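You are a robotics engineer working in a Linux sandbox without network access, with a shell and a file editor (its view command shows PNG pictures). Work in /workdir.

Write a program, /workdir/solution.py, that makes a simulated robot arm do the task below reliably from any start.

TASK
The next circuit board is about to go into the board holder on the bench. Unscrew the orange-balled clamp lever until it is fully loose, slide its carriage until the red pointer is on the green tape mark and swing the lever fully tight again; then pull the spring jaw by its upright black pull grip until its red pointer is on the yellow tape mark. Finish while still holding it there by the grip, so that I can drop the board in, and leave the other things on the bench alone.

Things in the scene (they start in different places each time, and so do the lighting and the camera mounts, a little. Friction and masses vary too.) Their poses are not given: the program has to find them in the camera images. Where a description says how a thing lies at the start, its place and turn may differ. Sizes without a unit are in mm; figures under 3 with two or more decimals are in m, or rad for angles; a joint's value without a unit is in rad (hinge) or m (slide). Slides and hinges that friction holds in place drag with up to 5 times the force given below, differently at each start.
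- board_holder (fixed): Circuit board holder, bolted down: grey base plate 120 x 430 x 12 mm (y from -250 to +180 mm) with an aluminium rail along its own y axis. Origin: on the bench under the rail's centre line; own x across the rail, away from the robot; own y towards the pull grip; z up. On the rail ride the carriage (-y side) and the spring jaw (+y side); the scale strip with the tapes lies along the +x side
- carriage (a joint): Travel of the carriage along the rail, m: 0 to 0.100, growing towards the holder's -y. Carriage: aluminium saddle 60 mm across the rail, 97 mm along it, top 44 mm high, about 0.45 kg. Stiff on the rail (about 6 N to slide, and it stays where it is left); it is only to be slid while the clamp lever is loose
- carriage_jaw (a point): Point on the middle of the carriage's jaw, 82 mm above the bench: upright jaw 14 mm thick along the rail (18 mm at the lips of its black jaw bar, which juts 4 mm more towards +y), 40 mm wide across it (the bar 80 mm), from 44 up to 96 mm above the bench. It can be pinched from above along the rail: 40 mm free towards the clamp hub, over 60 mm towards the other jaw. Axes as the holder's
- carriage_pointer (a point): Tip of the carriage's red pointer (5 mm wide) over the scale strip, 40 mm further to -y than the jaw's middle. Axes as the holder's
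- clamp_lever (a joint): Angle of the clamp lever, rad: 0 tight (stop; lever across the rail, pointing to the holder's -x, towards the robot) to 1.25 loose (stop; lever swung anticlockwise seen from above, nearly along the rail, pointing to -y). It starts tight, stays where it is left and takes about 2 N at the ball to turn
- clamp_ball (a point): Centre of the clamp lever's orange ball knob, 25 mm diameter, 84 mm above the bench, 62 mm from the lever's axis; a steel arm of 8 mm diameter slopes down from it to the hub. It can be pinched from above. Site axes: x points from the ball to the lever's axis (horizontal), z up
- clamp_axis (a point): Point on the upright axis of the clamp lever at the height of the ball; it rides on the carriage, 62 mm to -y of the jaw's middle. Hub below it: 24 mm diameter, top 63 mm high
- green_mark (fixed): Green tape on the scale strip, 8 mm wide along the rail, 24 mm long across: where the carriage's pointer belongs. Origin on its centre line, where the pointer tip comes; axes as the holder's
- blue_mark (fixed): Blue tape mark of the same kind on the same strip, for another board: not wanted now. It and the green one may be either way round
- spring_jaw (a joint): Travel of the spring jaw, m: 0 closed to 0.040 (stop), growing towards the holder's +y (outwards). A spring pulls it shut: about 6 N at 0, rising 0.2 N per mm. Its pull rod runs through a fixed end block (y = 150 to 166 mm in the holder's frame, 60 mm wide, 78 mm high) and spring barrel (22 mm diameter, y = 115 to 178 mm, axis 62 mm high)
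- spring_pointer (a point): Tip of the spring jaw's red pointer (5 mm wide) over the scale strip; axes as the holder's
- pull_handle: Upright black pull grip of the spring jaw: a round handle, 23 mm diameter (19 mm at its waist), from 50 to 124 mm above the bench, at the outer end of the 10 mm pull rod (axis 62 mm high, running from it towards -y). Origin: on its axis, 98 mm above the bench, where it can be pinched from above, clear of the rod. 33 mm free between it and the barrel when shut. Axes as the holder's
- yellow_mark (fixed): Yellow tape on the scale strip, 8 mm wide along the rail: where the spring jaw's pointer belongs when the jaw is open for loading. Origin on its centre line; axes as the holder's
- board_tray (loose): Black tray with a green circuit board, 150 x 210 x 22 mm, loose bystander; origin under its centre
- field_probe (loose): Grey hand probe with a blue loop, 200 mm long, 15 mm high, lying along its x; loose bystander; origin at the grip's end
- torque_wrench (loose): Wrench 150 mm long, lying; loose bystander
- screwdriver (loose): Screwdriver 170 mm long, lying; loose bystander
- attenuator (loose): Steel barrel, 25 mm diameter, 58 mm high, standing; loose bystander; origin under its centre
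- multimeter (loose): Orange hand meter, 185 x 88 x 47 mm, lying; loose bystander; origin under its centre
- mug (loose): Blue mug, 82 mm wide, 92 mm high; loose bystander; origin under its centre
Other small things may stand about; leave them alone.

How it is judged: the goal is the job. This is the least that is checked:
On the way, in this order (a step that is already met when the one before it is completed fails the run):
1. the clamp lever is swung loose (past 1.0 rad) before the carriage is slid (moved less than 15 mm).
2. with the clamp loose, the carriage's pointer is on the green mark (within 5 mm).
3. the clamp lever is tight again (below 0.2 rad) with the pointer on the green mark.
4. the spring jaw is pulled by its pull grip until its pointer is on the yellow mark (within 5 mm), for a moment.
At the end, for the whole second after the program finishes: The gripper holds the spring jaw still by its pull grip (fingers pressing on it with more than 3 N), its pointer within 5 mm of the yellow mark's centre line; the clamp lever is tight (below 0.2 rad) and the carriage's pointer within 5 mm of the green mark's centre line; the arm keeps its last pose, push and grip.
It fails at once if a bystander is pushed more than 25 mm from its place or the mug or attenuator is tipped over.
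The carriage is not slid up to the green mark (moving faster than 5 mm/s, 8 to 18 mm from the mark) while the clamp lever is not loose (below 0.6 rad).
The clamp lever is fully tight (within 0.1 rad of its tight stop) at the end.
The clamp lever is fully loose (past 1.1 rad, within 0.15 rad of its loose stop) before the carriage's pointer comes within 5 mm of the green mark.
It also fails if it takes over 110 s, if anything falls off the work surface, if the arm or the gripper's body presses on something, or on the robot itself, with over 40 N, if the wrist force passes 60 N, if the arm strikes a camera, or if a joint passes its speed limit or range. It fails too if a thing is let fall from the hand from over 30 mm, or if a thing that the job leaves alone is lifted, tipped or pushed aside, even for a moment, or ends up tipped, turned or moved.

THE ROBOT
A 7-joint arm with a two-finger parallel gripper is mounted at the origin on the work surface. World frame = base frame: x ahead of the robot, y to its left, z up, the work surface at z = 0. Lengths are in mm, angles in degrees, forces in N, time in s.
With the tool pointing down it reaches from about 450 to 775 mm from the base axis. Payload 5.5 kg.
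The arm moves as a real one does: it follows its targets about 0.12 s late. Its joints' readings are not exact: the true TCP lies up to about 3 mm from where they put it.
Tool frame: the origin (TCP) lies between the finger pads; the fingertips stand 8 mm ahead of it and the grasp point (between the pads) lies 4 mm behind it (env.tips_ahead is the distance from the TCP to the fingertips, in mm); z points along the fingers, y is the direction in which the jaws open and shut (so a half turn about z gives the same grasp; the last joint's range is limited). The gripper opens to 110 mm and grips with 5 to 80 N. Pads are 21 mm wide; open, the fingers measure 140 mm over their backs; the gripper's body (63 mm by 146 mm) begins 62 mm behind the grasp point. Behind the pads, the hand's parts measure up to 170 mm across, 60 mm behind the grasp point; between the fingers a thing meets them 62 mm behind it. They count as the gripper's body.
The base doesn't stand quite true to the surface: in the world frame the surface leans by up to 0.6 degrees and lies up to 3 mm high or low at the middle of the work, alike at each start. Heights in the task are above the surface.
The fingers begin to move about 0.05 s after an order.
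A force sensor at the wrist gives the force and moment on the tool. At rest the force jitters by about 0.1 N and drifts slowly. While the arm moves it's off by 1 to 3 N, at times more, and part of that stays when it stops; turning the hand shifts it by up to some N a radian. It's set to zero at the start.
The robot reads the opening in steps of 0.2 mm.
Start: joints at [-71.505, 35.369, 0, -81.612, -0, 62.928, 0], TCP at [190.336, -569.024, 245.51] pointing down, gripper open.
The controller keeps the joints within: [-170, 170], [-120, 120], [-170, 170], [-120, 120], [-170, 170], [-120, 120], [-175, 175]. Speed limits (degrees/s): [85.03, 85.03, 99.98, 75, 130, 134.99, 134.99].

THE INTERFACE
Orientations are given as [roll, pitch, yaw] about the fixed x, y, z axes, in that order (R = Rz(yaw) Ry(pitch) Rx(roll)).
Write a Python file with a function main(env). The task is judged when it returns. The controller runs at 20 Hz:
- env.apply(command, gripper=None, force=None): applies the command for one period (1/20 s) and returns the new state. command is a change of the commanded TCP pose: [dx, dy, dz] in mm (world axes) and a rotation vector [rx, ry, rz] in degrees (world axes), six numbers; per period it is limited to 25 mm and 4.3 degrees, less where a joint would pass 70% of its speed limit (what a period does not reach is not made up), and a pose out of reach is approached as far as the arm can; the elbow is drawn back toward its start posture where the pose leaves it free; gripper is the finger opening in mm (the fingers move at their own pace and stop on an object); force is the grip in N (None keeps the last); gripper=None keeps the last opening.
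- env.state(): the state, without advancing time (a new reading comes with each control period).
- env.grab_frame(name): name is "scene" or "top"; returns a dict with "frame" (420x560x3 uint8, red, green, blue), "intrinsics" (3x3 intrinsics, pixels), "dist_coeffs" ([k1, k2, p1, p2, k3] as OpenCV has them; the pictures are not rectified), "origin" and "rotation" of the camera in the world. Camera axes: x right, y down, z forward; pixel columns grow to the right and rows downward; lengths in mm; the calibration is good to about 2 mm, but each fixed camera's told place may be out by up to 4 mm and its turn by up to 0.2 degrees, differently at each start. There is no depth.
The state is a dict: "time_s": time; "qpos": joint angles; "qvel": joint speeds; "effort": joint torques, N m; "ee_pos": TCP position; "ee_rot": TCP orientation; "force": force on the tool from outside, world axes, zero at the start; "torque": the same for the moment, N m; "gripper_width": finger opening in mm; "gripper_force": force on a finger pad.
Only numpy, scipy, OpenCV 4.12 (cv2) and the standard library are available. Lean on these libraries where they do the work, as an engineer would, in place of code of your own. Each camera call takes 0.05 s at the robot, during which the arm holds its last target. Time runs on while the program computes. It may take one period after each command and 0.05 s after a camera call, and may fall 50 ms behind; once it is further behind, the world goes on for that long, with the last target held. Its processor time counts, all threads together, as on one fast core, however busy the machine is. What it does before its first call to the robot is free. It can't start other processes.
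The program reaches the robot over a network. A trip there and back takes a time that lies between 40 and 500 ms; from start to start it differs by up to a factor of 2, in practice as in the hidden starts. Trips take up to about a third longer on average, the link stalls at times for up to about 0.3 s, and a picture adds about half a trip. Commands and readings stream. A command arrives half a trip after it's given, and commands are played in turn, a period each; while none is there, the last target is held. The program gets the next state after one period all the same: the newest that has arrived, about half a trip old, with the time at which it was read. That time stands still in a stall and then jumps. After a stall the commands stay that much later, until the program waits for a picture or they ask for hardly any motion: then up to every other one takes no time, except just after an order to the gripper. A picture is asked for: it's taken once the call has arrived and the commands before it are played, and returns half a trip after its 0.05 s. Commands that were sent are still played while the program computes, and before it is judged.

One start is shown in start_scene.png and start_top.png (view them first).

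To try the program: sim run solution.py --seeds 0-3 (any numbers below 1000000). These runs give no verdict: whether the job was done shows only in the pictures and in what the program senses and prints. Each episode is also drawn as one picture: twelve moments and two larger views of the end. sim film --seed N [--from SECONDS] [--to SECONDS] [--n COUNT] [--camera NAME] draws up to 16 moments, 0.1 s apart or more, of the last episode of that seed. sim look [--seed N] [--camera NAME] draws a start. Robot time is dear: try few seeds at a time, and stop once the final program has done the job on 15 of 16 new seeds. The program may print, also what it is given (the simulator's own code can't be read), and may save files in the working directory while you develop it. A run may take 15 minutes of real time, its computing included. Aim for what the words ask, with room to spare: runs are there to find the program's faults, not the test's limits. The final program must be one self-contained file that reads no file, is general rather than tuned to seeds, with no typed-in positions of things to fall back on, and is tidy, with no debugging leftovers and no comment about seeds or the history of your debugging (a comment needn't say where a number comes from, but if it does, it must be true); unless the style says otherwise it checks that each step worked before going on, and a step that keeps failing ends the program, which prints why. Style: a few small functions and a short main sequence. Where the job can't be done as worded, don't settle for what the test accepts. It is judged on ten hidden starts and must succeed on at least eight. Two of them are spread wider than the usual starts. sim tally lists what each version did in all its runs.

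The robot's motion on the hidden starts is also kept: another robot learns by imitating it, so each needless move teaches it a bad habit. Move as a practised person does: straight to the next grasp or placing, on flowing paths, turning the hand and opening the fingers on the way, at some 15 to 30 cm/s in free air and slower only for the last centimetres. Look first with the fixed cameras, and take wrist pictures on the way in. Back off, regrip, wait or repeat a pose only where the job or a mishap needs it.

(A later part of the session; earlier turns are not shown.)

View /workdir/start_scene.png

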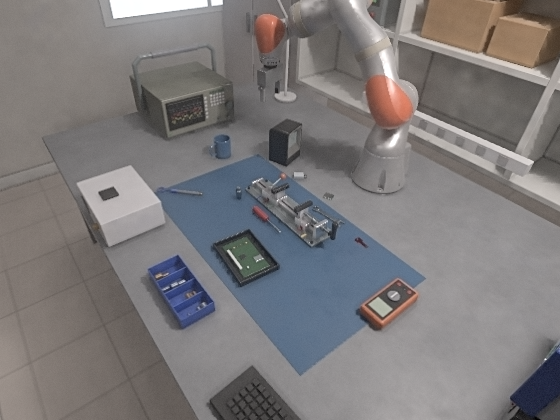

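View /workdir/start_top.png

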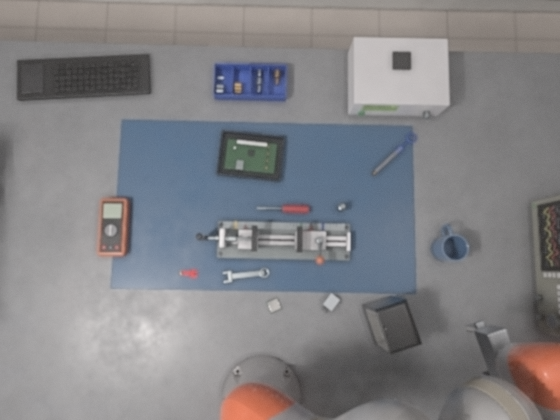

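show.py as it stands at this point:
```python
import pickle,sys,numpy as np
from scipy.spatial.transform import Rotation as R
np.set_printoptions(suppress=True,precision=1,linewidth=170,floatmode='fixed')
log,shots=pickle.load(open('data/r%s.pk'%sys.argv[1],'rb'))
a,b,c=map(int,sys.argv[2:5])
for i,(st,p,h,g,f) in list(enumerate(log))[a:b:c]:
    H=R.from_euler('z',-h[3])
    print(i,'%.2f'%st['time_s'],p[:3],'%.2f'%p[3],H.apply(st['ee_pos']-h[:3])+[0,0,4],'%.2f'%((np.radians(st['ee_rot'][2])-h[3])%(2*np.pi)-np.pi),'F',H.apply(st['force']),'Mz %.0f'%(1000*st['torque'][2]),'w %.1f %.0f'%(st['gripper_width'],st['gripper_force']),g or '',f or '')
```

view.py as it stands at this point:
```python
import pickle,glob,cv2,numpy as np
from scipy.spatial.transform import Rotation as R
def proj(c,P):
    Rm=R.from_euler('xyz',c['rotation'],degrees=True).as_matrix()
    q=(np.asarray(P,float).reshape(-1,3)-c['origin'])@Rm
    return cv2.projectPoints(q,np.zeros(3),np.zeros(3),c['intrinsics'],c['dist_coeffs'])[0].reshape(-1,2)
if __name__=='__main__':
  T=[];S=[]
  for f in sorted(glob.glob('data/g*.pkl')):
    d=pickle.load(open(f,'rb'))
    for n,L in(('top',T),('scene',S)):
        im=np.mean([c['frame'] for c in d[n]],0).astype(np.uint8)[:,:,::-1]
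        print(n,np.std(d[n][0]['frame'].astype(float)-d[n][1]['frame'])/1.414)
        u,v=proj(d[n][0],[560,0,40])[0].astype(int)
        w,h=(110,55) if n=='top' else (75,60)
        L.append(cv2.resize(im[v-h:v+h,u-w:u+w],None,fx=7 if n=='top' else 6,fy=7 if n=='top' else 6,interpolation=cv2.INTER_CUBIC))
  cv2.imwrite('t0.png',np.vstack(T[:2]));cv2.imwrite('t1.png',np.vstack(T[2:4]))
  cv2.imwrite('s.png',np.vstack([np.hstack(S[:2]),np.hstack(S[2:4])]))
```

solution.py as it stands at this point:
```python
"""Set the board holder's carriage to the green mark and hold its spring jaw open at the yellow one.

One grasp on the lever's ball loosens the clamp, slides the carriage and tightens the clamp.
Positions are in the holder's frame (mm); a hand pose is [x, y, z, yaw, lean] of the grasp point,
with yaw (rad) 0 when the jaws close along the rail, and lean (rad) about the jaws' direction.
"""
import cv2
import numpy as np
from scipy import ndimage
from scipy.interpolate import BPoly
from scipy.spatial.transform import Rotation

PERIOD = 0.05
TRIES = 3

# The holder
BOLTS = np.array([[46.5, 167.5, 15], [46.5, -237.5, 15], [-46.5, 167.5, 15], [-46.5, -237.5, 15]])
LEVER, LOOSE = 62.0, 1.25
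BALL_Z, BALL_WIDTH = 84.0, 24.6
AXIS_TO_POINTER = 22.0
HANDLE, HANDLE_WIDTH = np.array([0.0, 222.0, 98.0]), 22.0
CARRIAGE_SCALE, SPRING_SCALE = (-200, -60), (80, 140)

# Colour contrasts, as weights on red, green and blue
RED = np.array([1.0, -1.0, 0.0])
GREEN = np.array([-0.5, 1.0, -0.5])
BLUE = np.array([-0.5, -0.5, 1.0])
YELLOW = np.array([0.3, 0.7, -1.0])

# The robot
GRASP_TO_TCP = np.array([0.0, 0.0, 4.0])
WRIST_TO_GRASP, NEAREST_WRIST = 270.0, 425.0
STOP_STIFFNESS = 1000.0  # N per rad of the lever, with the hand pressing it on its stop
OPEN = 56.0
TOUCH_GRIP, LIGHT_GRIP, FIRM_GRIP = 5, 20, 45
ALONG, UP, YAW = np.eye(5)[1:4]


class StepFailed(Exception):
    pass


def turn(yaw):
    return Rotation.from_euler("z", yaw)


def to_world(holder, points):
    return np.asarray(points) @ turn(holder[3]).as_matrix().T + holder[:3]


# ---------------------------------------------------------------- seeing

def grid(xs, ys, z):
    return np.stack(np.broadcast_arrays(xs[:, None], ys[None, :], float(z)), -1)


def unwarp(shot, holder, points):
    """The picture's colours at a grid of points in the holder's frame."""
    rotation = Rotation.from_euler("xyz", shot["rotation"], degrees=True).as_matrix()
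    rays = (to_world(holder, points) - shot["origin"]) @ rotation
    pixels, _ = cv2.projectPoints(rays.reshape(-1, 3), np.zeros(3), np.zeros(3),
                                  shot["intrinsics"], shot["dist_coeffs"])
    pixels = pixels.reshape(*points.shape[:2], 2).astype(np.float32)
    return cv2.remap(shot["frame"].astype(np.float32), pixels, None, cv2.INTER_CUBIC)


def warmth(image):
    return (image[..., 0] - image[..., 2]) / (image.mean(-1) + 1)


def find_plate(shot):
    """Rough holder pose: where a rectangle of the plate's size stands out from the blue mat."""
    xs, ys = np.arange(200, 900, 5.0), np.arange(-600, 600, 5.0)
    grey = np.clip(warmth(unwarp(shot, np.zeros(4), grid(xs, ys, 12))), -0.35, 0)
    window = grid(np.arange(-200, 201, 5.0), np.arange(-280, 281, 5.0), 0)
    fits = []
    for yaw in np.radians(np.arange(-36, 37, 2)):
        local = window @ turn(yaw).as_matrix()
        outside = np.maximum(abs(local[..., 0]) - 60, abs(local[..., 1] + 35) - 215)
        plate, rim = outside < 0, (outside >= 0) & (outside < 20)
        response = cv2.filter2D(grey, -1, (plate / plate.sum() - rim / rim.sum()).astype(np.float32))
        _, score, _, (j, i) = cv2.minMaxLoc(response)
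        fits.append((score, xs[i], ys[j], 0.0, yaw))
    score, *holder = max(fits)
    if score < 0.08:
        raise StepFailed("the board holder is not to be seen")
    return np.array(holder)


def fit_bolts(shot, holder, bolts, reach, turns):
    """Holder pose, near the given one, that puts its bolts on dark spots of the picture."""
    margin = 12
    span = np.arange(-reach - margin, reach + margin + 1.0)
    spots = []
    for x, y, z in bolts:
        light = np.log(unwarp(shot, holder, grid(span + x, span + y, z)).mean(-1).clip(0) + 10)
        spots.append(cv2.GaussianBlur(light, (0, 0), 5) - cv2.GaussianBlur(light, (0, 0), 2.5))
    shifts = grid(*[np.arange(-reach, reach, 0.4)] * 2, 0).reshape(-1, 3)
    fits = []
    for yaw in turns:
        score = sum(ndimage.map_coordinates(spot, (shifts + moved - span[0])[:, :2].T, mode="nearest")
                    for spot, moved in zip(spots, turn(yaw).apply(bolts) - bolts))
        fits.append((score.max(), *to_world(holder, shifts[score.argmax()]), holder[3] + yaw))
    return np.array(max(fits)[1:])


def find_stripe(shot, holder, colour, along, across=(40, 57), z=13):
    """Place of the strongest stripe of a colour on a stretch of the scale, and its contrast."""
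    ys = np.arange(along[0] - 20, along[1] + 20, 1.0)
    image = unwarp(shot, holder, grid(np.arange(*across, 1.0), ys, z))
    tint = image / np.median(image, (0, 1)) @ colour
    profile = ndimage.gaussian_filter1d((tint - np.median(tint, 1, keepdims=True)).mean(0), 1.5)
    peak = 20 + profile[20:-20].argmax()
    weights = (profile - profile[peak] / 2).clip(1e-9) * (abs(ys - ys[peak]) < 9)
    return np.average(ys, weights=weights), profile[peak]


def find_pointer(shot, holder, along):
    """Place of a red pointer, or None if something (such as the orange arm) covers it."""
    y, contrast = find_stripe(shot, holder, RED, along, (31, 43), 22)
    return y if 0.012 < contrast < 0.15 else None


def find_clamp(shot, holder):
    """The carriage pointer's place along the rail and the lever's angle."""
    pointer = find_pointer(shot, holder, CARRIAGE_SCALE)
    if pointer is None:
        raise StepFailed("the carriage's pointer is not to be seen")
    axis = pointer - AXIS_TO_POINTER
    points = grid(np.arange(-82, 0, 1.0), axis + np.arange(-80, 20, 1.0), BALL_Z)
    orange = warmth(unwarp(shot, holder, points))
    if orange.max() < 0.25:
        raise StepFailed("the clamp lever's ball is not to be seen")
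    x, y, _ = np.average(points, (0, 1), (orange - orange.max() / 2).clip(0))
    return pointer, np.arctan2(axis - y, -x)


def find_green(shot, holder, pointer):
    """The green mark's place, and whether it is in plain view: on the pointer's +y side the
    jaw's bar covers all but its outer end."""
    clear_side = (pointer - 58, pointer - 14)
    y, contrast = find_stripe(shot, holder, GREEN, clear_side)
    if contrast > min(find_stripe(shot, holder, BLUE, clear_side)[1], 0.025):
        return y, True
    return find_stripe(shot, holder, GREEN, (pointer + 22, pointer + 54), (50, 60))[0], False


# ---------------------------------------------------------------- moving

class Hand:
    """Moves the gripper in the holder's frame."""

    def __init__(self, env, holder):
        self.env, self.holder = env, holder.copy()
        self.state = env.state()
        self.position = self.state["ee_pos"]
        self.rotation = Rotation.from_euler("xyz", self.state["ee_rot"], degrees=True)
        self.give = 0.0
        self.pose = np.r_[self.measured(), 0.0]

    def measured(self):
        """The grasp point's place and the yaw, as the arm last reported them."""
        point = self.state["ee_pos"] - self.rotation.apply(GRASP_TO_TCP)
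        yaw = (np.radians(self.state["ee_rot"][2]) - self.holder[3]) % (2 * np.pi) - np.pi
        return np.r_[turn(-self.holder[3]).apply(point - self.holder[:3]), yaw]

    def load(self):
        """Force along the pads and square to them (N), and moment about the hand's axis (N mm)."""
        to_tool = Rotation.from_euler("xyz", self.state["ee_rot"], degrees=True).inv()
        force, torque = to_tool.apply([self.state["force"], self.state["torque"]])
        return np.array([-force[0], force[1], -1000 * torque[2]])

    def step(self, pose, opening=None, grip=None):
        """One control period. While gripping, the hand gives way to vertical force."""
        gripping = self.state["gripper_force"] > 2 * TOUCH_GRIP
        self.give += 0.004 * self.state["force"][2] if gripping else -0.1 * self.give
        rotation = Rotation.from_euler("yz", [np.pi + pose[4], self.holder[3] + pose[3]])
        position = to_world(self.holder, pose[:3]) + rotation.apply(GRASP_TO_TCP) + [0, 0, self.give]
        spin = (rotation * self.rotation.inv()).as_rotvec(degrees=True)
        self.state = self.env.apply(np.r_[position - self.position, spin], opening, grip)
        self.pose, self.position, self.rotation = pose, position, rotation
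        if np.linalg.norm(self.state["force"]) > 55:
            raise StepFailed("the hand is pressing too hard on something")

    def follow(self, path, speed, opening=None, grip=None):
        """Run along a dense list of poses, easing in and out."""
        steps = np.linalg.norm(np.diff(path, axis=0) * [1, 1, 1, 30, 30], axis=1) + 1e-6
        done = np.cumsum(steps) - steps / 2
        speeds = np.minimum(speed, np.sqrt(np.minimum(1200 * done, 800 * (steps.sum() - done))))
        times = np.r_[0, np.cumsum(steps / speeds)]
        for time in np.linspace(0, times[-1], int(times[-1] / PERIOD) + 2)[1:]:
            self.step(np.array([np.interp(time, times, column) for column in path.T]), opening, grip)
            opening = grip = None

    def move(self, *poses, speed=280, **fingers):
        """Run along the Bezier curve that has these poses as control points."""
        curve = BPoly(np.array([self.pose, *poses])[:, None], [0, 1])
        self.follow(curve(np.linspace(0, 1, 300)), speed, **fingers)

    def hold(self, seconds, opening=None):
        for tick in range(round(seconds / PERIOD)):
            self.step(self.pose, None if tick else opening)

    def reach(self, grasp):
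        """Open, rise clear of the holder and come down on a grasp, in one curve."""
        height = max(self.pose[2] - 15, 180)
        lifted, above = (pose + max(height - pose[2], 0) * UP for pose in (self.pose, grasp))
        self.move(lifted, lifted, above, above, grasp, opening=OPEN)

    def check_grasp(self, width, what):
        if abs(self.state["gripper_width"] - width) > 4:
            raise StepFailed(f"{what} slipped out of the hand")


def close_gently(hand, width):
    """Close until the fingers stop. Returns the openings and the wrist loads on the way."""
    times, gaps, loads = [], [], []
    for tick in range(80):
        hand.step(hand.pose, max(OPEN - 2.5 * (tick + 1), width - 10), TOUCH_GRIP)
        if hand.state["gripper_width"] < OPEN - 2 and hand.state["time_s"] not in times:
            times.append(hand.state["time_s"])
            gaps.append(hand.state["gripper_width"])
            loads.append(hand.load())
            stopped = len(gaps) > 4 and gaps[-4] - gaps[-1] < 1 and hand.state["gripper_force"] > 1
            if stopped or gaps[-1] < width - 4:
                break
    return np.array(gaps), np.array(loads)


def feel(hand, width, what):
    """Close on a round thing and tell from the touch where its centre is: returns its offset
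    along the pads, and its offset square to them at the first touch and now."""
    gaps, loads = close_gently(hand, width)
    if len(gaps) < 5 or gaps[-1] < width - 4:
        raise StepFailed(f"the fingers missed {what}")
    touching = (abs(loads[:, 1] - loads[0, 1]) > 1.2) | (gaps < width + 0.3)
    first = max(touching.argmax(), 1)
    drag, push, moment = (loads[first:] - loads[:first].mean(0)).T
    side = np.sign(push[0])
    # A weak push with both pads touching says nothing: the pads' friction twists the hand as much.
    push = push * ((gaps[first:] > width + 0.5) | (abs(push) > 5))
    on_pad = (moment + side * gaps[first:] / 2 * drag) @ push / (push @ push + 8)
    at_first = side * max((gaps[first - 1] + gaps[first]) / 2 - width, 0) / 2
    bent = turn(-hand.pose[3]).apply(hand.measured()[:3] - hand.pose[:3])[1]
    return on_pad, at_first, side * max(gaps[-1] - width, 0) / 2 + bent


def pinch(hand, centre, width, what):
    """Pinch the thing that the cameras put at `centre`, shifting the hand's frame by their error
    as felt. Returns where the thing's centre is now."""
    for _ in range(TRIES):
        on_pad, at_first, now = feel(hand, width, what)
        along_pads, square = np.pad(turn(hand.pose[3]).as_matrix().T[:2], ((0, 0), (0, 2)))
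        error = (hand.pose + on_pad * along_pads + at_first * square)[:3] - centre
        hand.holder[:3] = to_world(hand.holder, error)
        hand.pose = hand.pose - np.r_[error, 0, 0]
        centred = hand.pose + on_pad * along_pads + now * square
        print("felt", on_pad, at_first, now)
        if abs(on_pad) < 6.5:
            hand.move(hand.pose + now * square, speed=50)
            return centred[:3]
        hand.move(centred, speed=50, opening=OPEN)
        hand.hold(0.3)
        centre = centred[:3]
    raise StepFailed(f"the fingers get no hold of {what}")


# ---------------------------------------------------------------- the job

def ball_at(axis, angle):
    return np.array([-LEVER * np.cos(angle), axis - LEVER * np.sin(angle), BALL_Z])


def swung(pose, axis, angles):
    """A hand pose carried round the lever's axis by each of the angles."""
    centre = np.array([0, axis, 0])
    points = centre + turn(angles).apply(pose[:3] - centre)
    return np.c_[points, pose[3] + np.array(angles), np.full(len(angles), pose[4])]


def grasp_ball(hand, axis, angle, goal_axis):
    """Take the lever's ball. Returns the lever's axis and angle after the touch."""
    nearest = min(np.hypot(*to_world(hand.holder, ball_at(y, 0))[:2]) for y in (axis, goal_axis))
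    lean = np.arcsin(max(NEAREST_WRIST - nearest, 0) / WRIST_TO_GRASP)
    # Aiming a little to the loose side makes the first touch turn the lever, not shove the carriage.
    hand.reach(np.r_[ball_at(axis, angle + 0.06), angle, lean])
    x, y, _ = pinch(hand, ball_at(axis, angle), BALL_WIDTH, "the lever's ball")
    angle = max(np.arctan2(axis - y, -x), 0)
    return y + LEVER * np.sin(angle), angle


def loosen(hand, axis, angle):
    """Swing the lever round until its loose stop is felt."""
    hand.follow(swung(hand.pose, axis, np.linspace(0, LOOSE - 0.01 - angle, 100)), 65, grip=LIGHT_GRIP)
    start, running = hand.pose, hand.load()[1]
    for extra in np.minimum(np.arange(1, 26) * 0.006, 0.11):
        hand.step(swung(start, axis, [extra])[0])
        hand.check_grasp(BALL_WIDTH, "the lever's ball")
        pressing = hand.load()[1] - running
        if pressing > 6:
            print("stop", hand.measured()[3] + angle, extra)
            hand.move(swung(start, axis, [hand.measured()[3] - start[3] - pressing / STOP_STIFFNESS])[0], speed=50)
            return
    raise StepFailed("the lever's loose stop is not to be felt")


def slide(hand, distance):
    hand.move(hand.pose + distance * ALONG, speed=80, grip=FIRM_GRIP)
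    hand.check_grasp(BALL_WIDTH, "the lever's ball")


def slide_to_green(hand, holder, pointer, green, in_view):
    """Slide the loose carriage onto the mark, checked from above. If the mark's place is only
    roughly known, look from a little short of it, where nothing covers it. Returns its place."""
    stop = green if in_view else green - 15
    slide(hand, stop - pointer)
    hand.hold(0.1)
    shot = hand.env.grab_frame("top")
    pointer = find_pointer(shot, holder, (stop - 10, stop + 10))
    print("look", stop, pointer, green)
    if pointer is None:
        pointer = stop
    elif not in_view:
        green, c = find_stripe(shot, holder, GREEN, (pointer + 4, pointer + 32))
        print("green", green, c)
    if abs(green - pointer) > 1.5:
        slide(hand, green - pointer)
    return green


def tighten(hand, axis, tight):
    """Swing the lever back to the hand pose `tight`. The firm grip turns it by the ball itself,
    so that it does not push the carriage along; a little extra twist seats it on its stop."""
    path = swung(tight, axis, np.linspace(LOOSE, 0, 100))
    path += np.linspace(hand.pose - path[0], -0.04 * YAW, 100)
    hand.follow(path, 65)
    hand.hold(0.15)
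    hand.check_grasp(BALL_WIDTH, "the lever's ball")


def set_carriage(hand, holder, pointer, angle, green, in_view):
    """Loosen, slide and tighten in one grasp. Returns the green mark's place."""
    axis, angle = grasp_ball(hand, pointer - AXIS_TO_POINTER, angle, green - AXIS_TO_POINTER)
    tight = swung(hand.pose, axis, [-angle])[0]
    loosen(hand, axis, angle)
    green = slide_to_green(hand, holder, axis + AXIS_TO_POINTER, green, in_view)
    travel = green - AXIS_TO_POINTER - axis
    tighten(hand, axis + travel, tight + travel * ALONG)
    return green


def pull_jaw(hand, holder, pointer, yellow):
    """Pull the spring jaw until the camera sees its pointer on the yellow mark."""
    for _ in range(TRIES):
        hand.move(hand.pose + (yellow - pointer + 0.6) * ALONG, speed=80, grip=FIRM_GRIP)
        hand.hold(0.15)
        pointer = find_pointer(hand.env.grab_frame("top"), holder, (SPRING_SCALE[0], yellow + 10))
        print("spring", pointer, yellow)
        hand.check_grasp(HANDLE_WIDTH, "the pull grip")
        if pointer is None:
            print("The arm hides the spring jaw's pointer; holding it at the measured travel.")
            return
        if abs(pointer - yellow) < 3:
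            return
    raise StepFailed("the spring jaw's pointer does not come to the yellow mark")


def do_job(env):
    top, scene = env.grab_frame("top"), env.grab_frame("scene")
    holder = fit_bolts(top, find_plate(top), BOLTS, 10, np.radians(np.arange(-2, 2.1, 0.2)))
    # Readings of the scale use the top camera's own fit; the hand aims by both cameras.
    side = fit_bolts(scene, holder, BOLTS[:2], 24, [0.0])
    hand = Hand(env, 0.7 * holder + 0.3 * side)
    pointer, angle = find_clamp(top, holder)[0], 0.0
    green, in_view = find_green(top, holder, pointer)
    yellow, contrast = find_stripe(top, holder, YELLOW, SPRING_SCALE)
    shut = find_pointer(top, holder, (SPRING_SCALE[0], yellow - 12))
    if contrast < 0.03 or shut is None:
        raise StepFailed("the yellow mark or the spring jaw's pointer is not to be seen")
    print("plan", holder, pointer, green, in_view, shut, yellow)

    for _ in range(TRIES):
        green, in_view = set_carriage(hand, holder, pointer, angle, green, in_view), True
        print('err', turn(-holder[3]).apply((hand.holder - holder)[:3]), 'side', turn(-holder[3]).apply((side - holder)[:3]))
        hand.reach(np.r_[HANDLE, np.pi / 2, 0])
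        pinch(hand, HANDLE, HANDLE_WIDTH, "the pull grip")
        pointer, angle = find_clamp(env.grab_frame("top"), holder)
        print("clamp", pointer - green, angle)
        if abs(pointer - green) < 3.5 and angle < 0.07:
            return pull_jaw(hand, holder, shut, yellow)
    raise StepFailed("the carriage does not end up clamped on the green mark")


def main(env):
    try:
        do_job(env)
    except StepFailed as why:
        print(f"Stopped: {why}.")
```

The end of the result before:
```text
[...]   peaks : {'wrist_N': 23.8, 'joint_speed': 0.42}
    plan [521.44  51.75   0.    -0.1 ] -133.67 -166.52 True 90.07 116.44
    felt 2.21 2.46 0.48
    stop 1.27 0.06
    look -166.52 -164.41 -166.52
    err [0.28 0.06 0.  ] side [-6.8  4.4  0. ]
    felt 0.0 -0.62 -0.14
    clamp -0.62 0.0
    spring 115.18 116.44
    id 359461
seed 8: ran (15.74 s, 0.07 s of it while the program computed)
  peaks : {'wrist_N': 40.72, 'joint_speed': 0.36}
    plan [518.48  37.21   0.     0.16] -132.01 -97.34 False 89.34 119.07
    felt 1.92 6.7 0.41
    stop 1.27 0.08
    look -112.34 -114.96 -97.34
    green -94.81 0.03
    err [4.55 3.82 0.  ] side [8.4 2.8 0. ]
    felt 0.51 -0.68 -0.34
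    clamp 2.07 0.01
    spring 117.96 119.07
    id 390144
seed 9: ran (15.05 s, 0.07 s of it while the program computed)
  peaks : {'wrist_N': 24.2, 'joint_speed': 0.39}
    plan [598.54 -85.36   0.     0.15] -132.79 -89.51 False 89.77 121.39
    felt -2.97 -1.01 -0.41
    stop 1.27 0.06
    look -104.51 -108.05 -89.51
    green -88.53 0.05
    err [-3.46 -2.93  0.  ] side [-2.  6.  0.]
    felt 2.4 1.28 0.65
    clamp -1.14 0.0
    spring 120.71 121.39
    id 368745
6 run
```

```bash
cd /workdir; python3 show.py 390144 55 200 2; cat > lag.py <<'E'
import pickle,glob,sys,numpy as np
from scipy.spatial.transform import Rotation as R
np.set_printoptions(suppress=True,precision=1)
for k in sys.argv[1:]:
    log,shots=pickle.load(open('data/r%s.pk'%k,'rb'));i=shots[2][0];st,p,h,_,_=log[i];H=R.from_euler('z',-h[3])
    j=[n for n,l in enumerate(log) if l[4]==20][0]
    print(k,H.apply(st['force']),H.apply(log[j-12][0]['force']),H.apply(st['ee_pos']-h[:3])-log[i-1][1][:3])
E
python3 lag.py 361937 370569 398324 359461 390144 368745
```

```text
55 3.26 [ -61.9 -157.7   85.6] -0.00 [ -63.3 -159.4  130.0] -0.01 F [ 4.8  0.6 -1.4] Mz 45 w 55.9 0  
57 3.36 [ -61.9 -157.7   84.0] 0.00 [ -62.3 -158.2  113.3] -0.00 F [ 5.0 -0.0 -1.8] Mz 36 w 55.9 0 51.0 5
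59 3.45 [ -61.9 -157.7   84.0] 0.00 [ -62.0 -157.8  101.3] -0.00 F [ 3.8  0.3 -1.0] Mz 45 w 55.9 0 46.0 5
61 3.56 [ -61.9 -157.7   84.0] 0.00 [ -61.9 -157.7   91.3] -0.00 F [ 4.0  0.3 -1.0] Mz 46 w 55.9 0 41.0 5
63 3.65 [ -61.9 -157.7   84.0] 0.00 [ -62.0 -157.7   86.4] -0.00 F [ 4.2 -0.2 -0.7] Mz 32 w 55.9 0 36.0 5
65 3.75 [ -61.9 -157.7   84.0] 0.00 [ -62.0 -157.7   84.4] 0.00 F [ 4.5 -0.2 -0.3] Mz 54 w 52.3 0 31.0 5
67 3.86 [ -61.9 -157.7   84.0] 0.00 [ -61.9 -157.7   84.0] -0.00 F [ 4.4 -0.2  0.2] Mz 45 w 46.7 0 26.0 5
69 3.96 [ -61.9 -157.7   84.0] 0.00 [ -61.9 -157.7   84.0] 0.00 F [4.2 0.2 0.3] Mz 51 w 41.6 0 21.0 5
71 4.06 [ -61.9 -157.7   84.0] 0.00 [ -61.9 -157.6   84.0] 0.00 F [3.8 5.6 0.2] Mz 62 w 36.8 3 16.0 5
73 4.16 [ -61.9 -157.7   84.0] 0.00 [ -62.1 -157.3   83.9] 0.00 F [0.4 5.8 2.8] Mz 104 w 31.7 3 14.600000000000001 5
75 4.26 [ -61.9 -157.7   84.0] 0.00 [ -62.3 -157.3   83.9] 0.00 F [-1.3  6.0  2.6] Mz 127 w 26.9 3 14.600000000000001 5
77 4.35 [ -61.9 -157.7   84.0] 0.00 [ -62.4 -157.3   83.9] 0.00 F [-1.2  5.7  2.4] Mz 142 w 24.4 5 14.600000000000001 5
79 4.46 [ -61.9 -157.7   84.0] 0.00 [ -62.4 -157.3   83.8] 0.00 F [-1.0  5.5  2.4] Mz 143 w 24.4 5 14.600000000000001 5
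81 4.56 [ -63.9 -160.5   84.0] 0.00 [ -64.4 -160.3   83.9] 0.00 F [-0.8  5.7  2.3] Mz 130 w 24.4 5  
83 4.66 [ -63.8 -161.5   84.0] 0.02 [ -64.4 -160.3   83.9] 0.00 F [-0.9  5.4  1.9] Mz 142 w 24.4 5  
85 4.76 [ -63.0 -166.7   84.0] 0.10 [ -64.4 -160.3   83.9] 0.00 F [-1.0  5.3  2.1] Mz 133 w 24.4 5  
87 4.85 [ -61.5 -172.4   84.0] 0.19 [ -64.4 -160.3   83.8] 0.00 F [-1.0  5.2  2.3] Mz 130 w 24.4 5  
89 4.96 [ -59.6 -177.9   84.0] 0.28 [ -64.4 -160.2   83.9] 0.00 F [-1.6  4.4  2.5] Mz 136 w 24.0 20  
91 5.06 [ -57.2 -183.3   84.0] 0.38 [ -64.2 -161.9   83.9] 0.03 F [-3.3  5.0  3.9] Mz 19 w 24.0 20  
93 5.16 [ -54.3 -188.4   84.0] 0.47 [ -63.5 -166.7   83.9] 0.11 F [-3.6  4.0  5.3] Mz 60 w 24.0 20  
95 5.26 [ -50.9 -193.2   84.0] 0.56 [ -62.1 -172.2   83.9] 0.20 F [-4.9  4.5  6.3] Mz 89 w 24.0 20  
97 5.36 [ -47.2 -197.6   84.0] 0.65 [ -60.2 -177.8   83.9] 0.29 F [-6.0  2.8  7.5] Mz 107 w 24.0 20  
99 5.45 [ -43.0 -201.7   84.0] 0.74 [ -58.0 -182.7   83.9] 0.37 F [-5.7  2.8  8.1] Mz 119 w 24.0 20  
101 5.55 [ -38.5 -205.5   84.0] 0.83 [ -55.2 -187.9   83.9] 0.46 F [-6.2  2.2  8.3] Mz 134 w 24.0 20  
103 5.66 [ -33.6 -208.8   84.0] 0.92 [ -51.6 -193.1   84.0] 0.56 F [-6.8  1.0  7.7] Mz 133 w 24.0 20  
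105 5.75 [ -28.5 -211.6   84.0] 1.01 [ -48.2 -197.3   84.0] 0.64 F [-6.4  1.0  7.3] Mz 160 w 24.0 20  
107 5.85 [ -23.5 -213.8   84.0] 1.10 [ -44.0 -201.5   84.1] 0.73 F [-5.8  0.5  7.7] Mz 165 w 24.0 20  
109 5.96 [ -21.1 -214.7   84.0] 1.14 [ -39.1 -205.6   84.1] 0.83 F [-5.3  0.2  6.1] Mz 170 w 24.0 20  
111 6.06 [ -20.3 -215.0   84.0] 1.15 [ -34.3 -208.9   84.2] 0.92 F [-5.8 -0.7  5.5] Mz 179 w 24.0 20  
113 6.16 [ -19.6 -215.2   84.0] 1.16 [ -29.2 -211.8   84.3] 1.01 F [-4.4 -0.0  4.9] Mz 201 w 24.0 20  
115 6.25 [ -18.9 -215.4   84.0] 1.17 [ -24.9 -213.7   84.3] 1.09 F [-4.4  0.2  4.2] Mz 221 w 24.0 20  
117 6.36 [ -18.1 -215.6   84.0] 1.19 [ -22.2 -214.7   84.3] 1.13 F [-3.1  1.1  2.7] Mz 210 w 24.0 20  
119 6.46 [ -17.4 -215.9   84.0] 1.20 [ -21.2 -215.1   84.4] 1.15 F [-3.2  0.9  1.3] Mz 196 w 24.0 20  
121 6.56 [ -16.7 -216.1   84.0] 1.21 [ -20.7 -215.3   84.3] 1.16 F [-8.9  3.1  3.1] Mz 2 w 24.0 20  
123 6.65 [ -15.9 -216.3   84.0] 1.22 [ -20.4 -215.3   84.3] 1.17 F [-14.3   5.7   5.4] Mz -132 w 24.2 20  
125 6.75 [ -18.1 -215.6   84.0] 1.19 [ -20.1 -215.3   84.2] 1.19 F [-19.1   9.1   7.4] Mz -91 w 24.2 20  
127 6.86 [ -19.7 -215.2   84.0] 1.16 [ -19.8 -215.3   84.1] 1.20 F [-25.2  12.1  10.4] Mz -24 w 24.2 20  45
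129 6.96 [ -19.7 -212.5   84.0] 1.16 [ -19.5 -215.3   84.0] 1.21 F [-30.2  15.4  13.5] Mz 35 w 24.2 20  
131 7.06 [ -19.7 -205.8   84.0] 1.16 [ -19.4 -215.3   84.0] 1.21 F [-29.1  14.1  13.5] Mz 97 w 24.2 20  
133 7.15 [ -19.7 -199.4   84.0] 1.16 [ -20.3 -215.1   84.2] 1.19 F [-15.1   7.6   4.5] Mz 315 w 24.2 20  
135 7.26 [ -19.7 -196.0   84.0] 1.16 [ -20.7 -214.7   84.4] 1.17 F [-7.6 -2.0 -3.8] Mz 993 w 23.7 45  
137 7.35 [ -19.7 -195.4   84.0] 1.16 [ -21.2 -212.7   84.5] 1.16 F [ -8.9 -10.7  -6.7] Mz 909 w 23.7 45  
139 7.92 [ -19.7 -194.7   84.0] 1.16 [ -21.2 -196.1   84.5] 1.16 F [ -7.4  -8.8 -12.0] Mz 840 w 23.7 45  
141 8.02 [ -19.7 -189.5   84.0] 1.16 [ -21.3 -195.9   84.5] 1.16 F [ -7.3  -9.5 -11.3] Mz 837 w 23.7 45  
143 8.12 [ -19.7 -182.3   84.0] 1.16 [ -21.3 -193.3   84.5] 1.16 F [ -8.2 -10.1 -10.1] Mz 835 w 23.7 45  
145 8.21 [ -19.7 -177.2   84.0] 1.16 [ -21.3 -188.0   84.4] 1.16 F [ -9.1 -10.4  -9.4] Mz 820 w 23.7 45  
147 8.32 [ -19.7 -175.3   84.0] 1.16 [ -21.3 -181.2   84.4] 1.16 F [-8.8 -8.3 -7.7] Mz 814 w 23.7 45  
149 8.42 [ -23.0 -174.2   84.0] 1.10 [ -21.2 -177.4   84.3] 1.16 F [-8.1 -8.2 -6.6] Mz 836 w 23.7 45  
151 8.51 [ -28.3 -172.1   84.0] 1.01 [ -22.3 -175.9   84.3] 1.14 F [-8.7 -8.6 -5.7] Mz 925 w 23.7 45  
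153 8.61 [ -33.3 -169.4   84.0] 0.92 [ -25.9 -174.3   84.2] 1.08 F [-8.9 -8.2 -3.3] Mz 940 w 23.7 45  
155 8.72 [ -38.0 -166.4   84.0] 0.83 [ -31.2 -171.8   84.1] 0.99 F [-9.3 -6.4 -3.8] Mz 949 w 23.7 45  
157 8.82 [ -42.5 -162.9   84.0] 0.73 [ -36.1 -168.8   84.1] 0.90 F [-9.5 -3.0 -4.5] Mz 965 w 23.7 45  
159 8.92 [ -46.6 -159.1   84.0] 0.64 [ -40.7 -165.4   84.0] 0.80 F [-8.8 -0.4 -3.8] Mz 1000 w 23.7 45  
161 9.01 [ -50.4 -154.9   84.0] 0.55 [ -44.7 -161.9   84.0] 0.72 F [-8.8  1.8 -4.0] Mz 1041 w 23.7 45  
163 9.12 [ -53.8 -150.4   84.0] 0.46 [ -49.0 -157.4   83.9] 0.62 F [-7.7  4.2 -4.4] Mz 1083 w 23.7 45  
165 9.22 [ -56.7 -145.5   84.0] 0.36 [ -52.6 -153.0   83.9] 0.52 F [-6.2  6.0 -6.6] Mz 1035 w 23.7 45  
167 9.32 [ -59.2 -140.5   84.0] 0.27 [ -55.7 -148.3   83.9] 0.43 F [-4.4  6.2 -5.7] Mz 1008 w 23.7 45  
169 9.42 [ -61.2 -135.2   84.0] 0.18 [ -58.4 -143.3   83.8] 0.34 F [-3.7  6.6 -8.0] Mz 962 w 23.7 45  
171 9.52 [ -62.7 -129.8   84.0] 0.08 [ -60.6 -138.1   83.8] 0.25 F [-3.5  9.0 -7.4] Mz 934 w 23.7 45  
173 9.61 [ -63.7 -124.3   84.0] -0.01 [ -62.3 -133.3   83.8] 0.16 F [-0.8 10.4 -8.3] Mz 1069 w 23.7 45  
175 9.72 [ -64.2 -119.0   84.0] -0.10 [ -63.6 -127.8   83.8] 0.07 F [-0.3 10.2 -7.9] Mz 1064 w 23.7 45  
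177 9.81 [ -64.2 -116.6   84.0] -0.14 [ -64.3 -123.5   83.7] -0.01 F [ 0.7  9.9 -7.6] Mz 1063 w 23.7 45  
179 9.92 [ -64.2 -116.6   84.0] -0.14 [ -64.8 -118.5   83.7] -0.09 F [ 0.3 10.5 -7.0] Mz 990 w 23.7 45  
181 10.02 [ -64.2 -116.6   85.5] -0.14 [ -64.7 -116.2   83.7] -0.13 F [ 0.9 10.8 -5.8] Mz 1011 w 23.7 45  
183 10.12 [ -64.2 -116.6   92.8] -0.14 [ -64.8 -116.0   83.8] -0.14 F [-1.0  4.9 -6.3] Mz 313 w 24.2 13  
185 10.22 [ -64.1 -116.2  105.9] -0.14 [ -64.3 -116.5   86.5] -0.14 F [ 3.9 -0.5 -1.3] Mz 39 w 48.4 0  
187 10.31 [ -63.6 -113.3  124.7] -0.12 [ -64.3 -116.5   93.1] -0.14 F [ 4.1  0.1 -1.5] Mz 43 w 54.9 0  
189 10.42 [ -61.2 -100.6  145.6] -0.06 [ -64.1 -115.8  107.2] -0.14 F [ 4.0  0.2 -1.8] Mz 31 w 55.9 0  
191 10.52 [-56.7 -77.0 158.9] 0.06 [ -63.2 -111.6  125.6] -0.12 F [ 3.2 -2.5 -0.5] Mz 25 w 55.9 0  
193 10.62 [-51.8 -50.9 166.0] 0.19 [-60.4 -98.0 144.6] -0.05 F [ 4.2 -1.9  2.1] Mz 32 w 55.9 0  
195 10.71 [-46.7 -24.2 170.1] 0.33 [-56.4 -77.8 156.9] 0.06 F [ 4.2 -1.0  1.9] Mz 28 w 55.9 0  
197 10.82 [-41.6   2.7 172.6] 0.46 [-51.2 -50.2 165.3] 0.19 F [4.4 0.1 0.6] Mz 39 w 55.9 0  
199 10.91 [-36.5  29.7 174.0] 0.60 [-46.7 -25.9 169.4] 0.32 F [ 3.4  0.2 -0.2] Mz 29 w 55.9 0  
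361937 [-1.9 13.7 -2.8] [ 2.3 -0.1  0.2] [-0.5  1.2 -3.6]
370569 [ -9.4 -15.2  -4.5] [-1.  -1.7 -0.2] [-1.  -0.9 -3.5]
398324 [ -7.9 -15.4  -4.9] [-2.7 -0.9  0.3] [-0.6 -0.8 -3.4]
359461 [-9.8 11.4 -0. ] [-1.6  0.5 -0.1] [-0.7  0.9 -3.6]
390144 [ -7.5  -8.9 -11.8] [4.3 0.  0.1] [-1.5 -0.7 -3.5]
368745 [ -9.1 -10.4  -3.7] [-0.3  1.8 -0.1] [-0.7 -1.  -3.5]
```

```bash
cd /workdir; python3 - <<'E'
s=open('solution.py').read()
def rep(a,b):
    global s
    assert s.count(a)==1,a
    s=s.replace(a,b)
a=s.index('def close_gently');b=s.index('def pinch')
s=s[:a]+'''def close_gently(hand, width):
    """Close until the fingers stop. Returns rows of [opening, pad force, wrist load] on the way."""
    readings = {}
    for tick in range(80):
        hand.step(hand.pose, max(OPEN - 2.5 * (tick + 1), width - 10), TOUCH_GRIP)
        gap, pad_force = hand.state["gripper_width"], hand.state["gripper_force"]
        if gap < OPEN - 2:
            readings[hand.state["time_s"]] = [gap, pad_force, *hand.load()]
        rows = list(readings.values())
        if gap < width - 4 or (len(rows) > 4 and rows[-4][0] - gap < 1 and pad_force > 1):
            break
    return np.array(rows)


def feel(hand, width, what):
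    """Close on a round thing and tell from the touch where its centre is: returns its offset
    along the pads, and its offset square to them at the first touch and now."""
    readings = close_gently(hand, width)
    hand.check_grasp(width, what)
    gaps, loads = readings[:, 0], readings[:, 2:]
    first = max(np.argmax(readings[:, 1] > 0.5), 1)
    drag, push, moment = (loads[first:] - loads[:first].mean(0)).T
    side = np.sign(push[0])
    # A weak push with both pads touching says nothing: the pads' friction twists the hand as much.
    push = push * ((gaps[first:] > width + 0.5) | (abs(push) > 5))
    on_pad = (moment + side * gaps[first:] / 2 * drag) @ push / (push @ push + 8)
    at_first = side * max((gaps[first - 1] + gaps[first]) / 2 - width, 0) / 2
    bent = turn(-hand.pose[3]).apply(hand.measured()[:3] - hand.pose[:3])[1]
    return on_pad, at_first, side * max(gaps[-1] - width, 0) / 2 + bent


'''+s[b:]
rep('''        if abs(self.state["gripper_width"] - width) > 4:
            raise StepFailed(f"{what} slipped out of the hand")''','''        if self.state["gripper_width"] < width - 4:
            raise StepFailed(f"{what} is not between the fingers")''')
rep("LOOSE - 0.01 - angle","LOOSE - angle")
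rep("np.minimum(np.arange(1, 26) * 0.006, 0.11)","np.minimum(np.arange(1, 41) * 0.005, 0.14)")
rep('''            hand.move(swung(start, axis, [hand.measured()[3] - start[3] - pressing / STOP_STIFFNESS])[0], speed=50)
''','''            at_stop = swung(start, axis, [hand.measured()[3] - start[3] - pressing / STOP_STIFFNESS])[0]
            hand.move(np.r_[at_stop[:3], hand.pose[3:]], speed=50)
''')
rep("    slide(hand, stop - pointer)\n","    slide(hand, stop - pointer + np.copysign(SLIDE_SLACK, stop - pointer))\n")
rep("yellow - pointer + 0.6","yellow - pointer + PULL_SLACK")
rep("OPEN = 56.0","SLIDE_SLACK, PULL_SLACK = 2.3, 1.2  # travel that the arm's and the pads' give takes up\nOPEN = 56.0")
rep("0.7 * holder + 0.3 * side","0.65 * holder + 0.35 * side")
open('solution.py','w').write(s)
E
sed 's/270.0, 425.0/270.0, 500.0/' solution.py | cat - wrap.txt > dev_lean.py; sim run dev_lean.py --seeds 0 | grep -v drawn
sed 's/^    for _ in range(TRIES):\n        green/X/; s/if abs(pointer - green) < 3.5 and angle < 0.07:/if _ and abs(pointer - green) < 3.5 and angle < 0.07:/' solution.py | cat - wrap.txt > dev_redo.py; sim run dev_redo.py --seeds 3
python3 - <<'E'
from view import *
d=pickle.load(open('data/g2_375803.pkl','rb'))
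im=cv2.resize(d['scene'][0]['frame'][100:190,240:330,::-1],None,fx=8,fy=8);im2=cv2.resize(d['top'][0]['frame'][280:370,350:440,::-1],None,fx=8,fy=8)
cv2.imwrite('a.png',np.hstack([im,im2]))
for z in (0,120,150,180): print(z,(proj(d['top'][0],[[290,-330,z]])[0]-[350,280])*8+[720,0],(proj(d['scene'][0],[[290,-330,z]])[0]-[240,100])*8)
E
```

View /workdir/a.png

```text
seed 0: ran (15.08 s, 0.07 s of it while the program computed)
  peaks (forces smoothed over 0.04 s; joint_speed as a share of its limit): {'wrist_N': 18.35, 'joint_speed': 0.36}
  printed:
    plan [474.24 -42.79   0.    -0.2 ] -130.46 -161.74 True 88.98 118.7
    felt 0.24 0.89 0.27
    stop 1.28 0.06
    look -161.74 None -161.74
    err [-2.73 -3.81  0.  ] side [-8.8 -2.8  0. ]
    felt 0.0 -0.5 -0.23
    clamp -1.84 -0.0
    spring 117.99 118.7
    id 375803
1 run
seed 3: ran (27.27 s, 0.07 s of it while the program computed)
  peaks (forces smoothed over 0.04 s; joint_speed as a share of its limit): {'wrist_N': 29.52, 'joint_speed': 0.37}
  printed:
    plan [ 512.34 -124.03    0.      0.06] -131.44 -172.36 True 90.29 119.05
    felt 0.66 2.95 0.46
    stop 1.26 0.04
    look -172.36 -174.7 -172.36
    err [1.61 0.77 0.  ] side [2.4 4.4 0. ]
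    felt 2.41 2.07 1.53
    clamp -2.4 -0.01
    felt 2.36 1.74 0.48
    stop 1.25 0.04
    look -172.36 -173.73 -172.36
    err [2.01 1.18 0.  ] side [2.4 4.4 0. ]
    felt 2.24 2.98 1.9
    clamp -0.49 0.0
    spring 118.86 119.05
    id 383620
seed 3 drawn, picture: /workdir/pics/film_33_3.png
1 run
0 [872.4318344  218.42577118] [321.41303223 504.16547894]
120 [946.32098856 238.8175655 ] [324.40963009 326.87020636]
150 [967.0149535  244.53007159] [325.20018602 279.99302821]
180 [988.7291427  250.52487635] [326.00833523 232.02752641]
```

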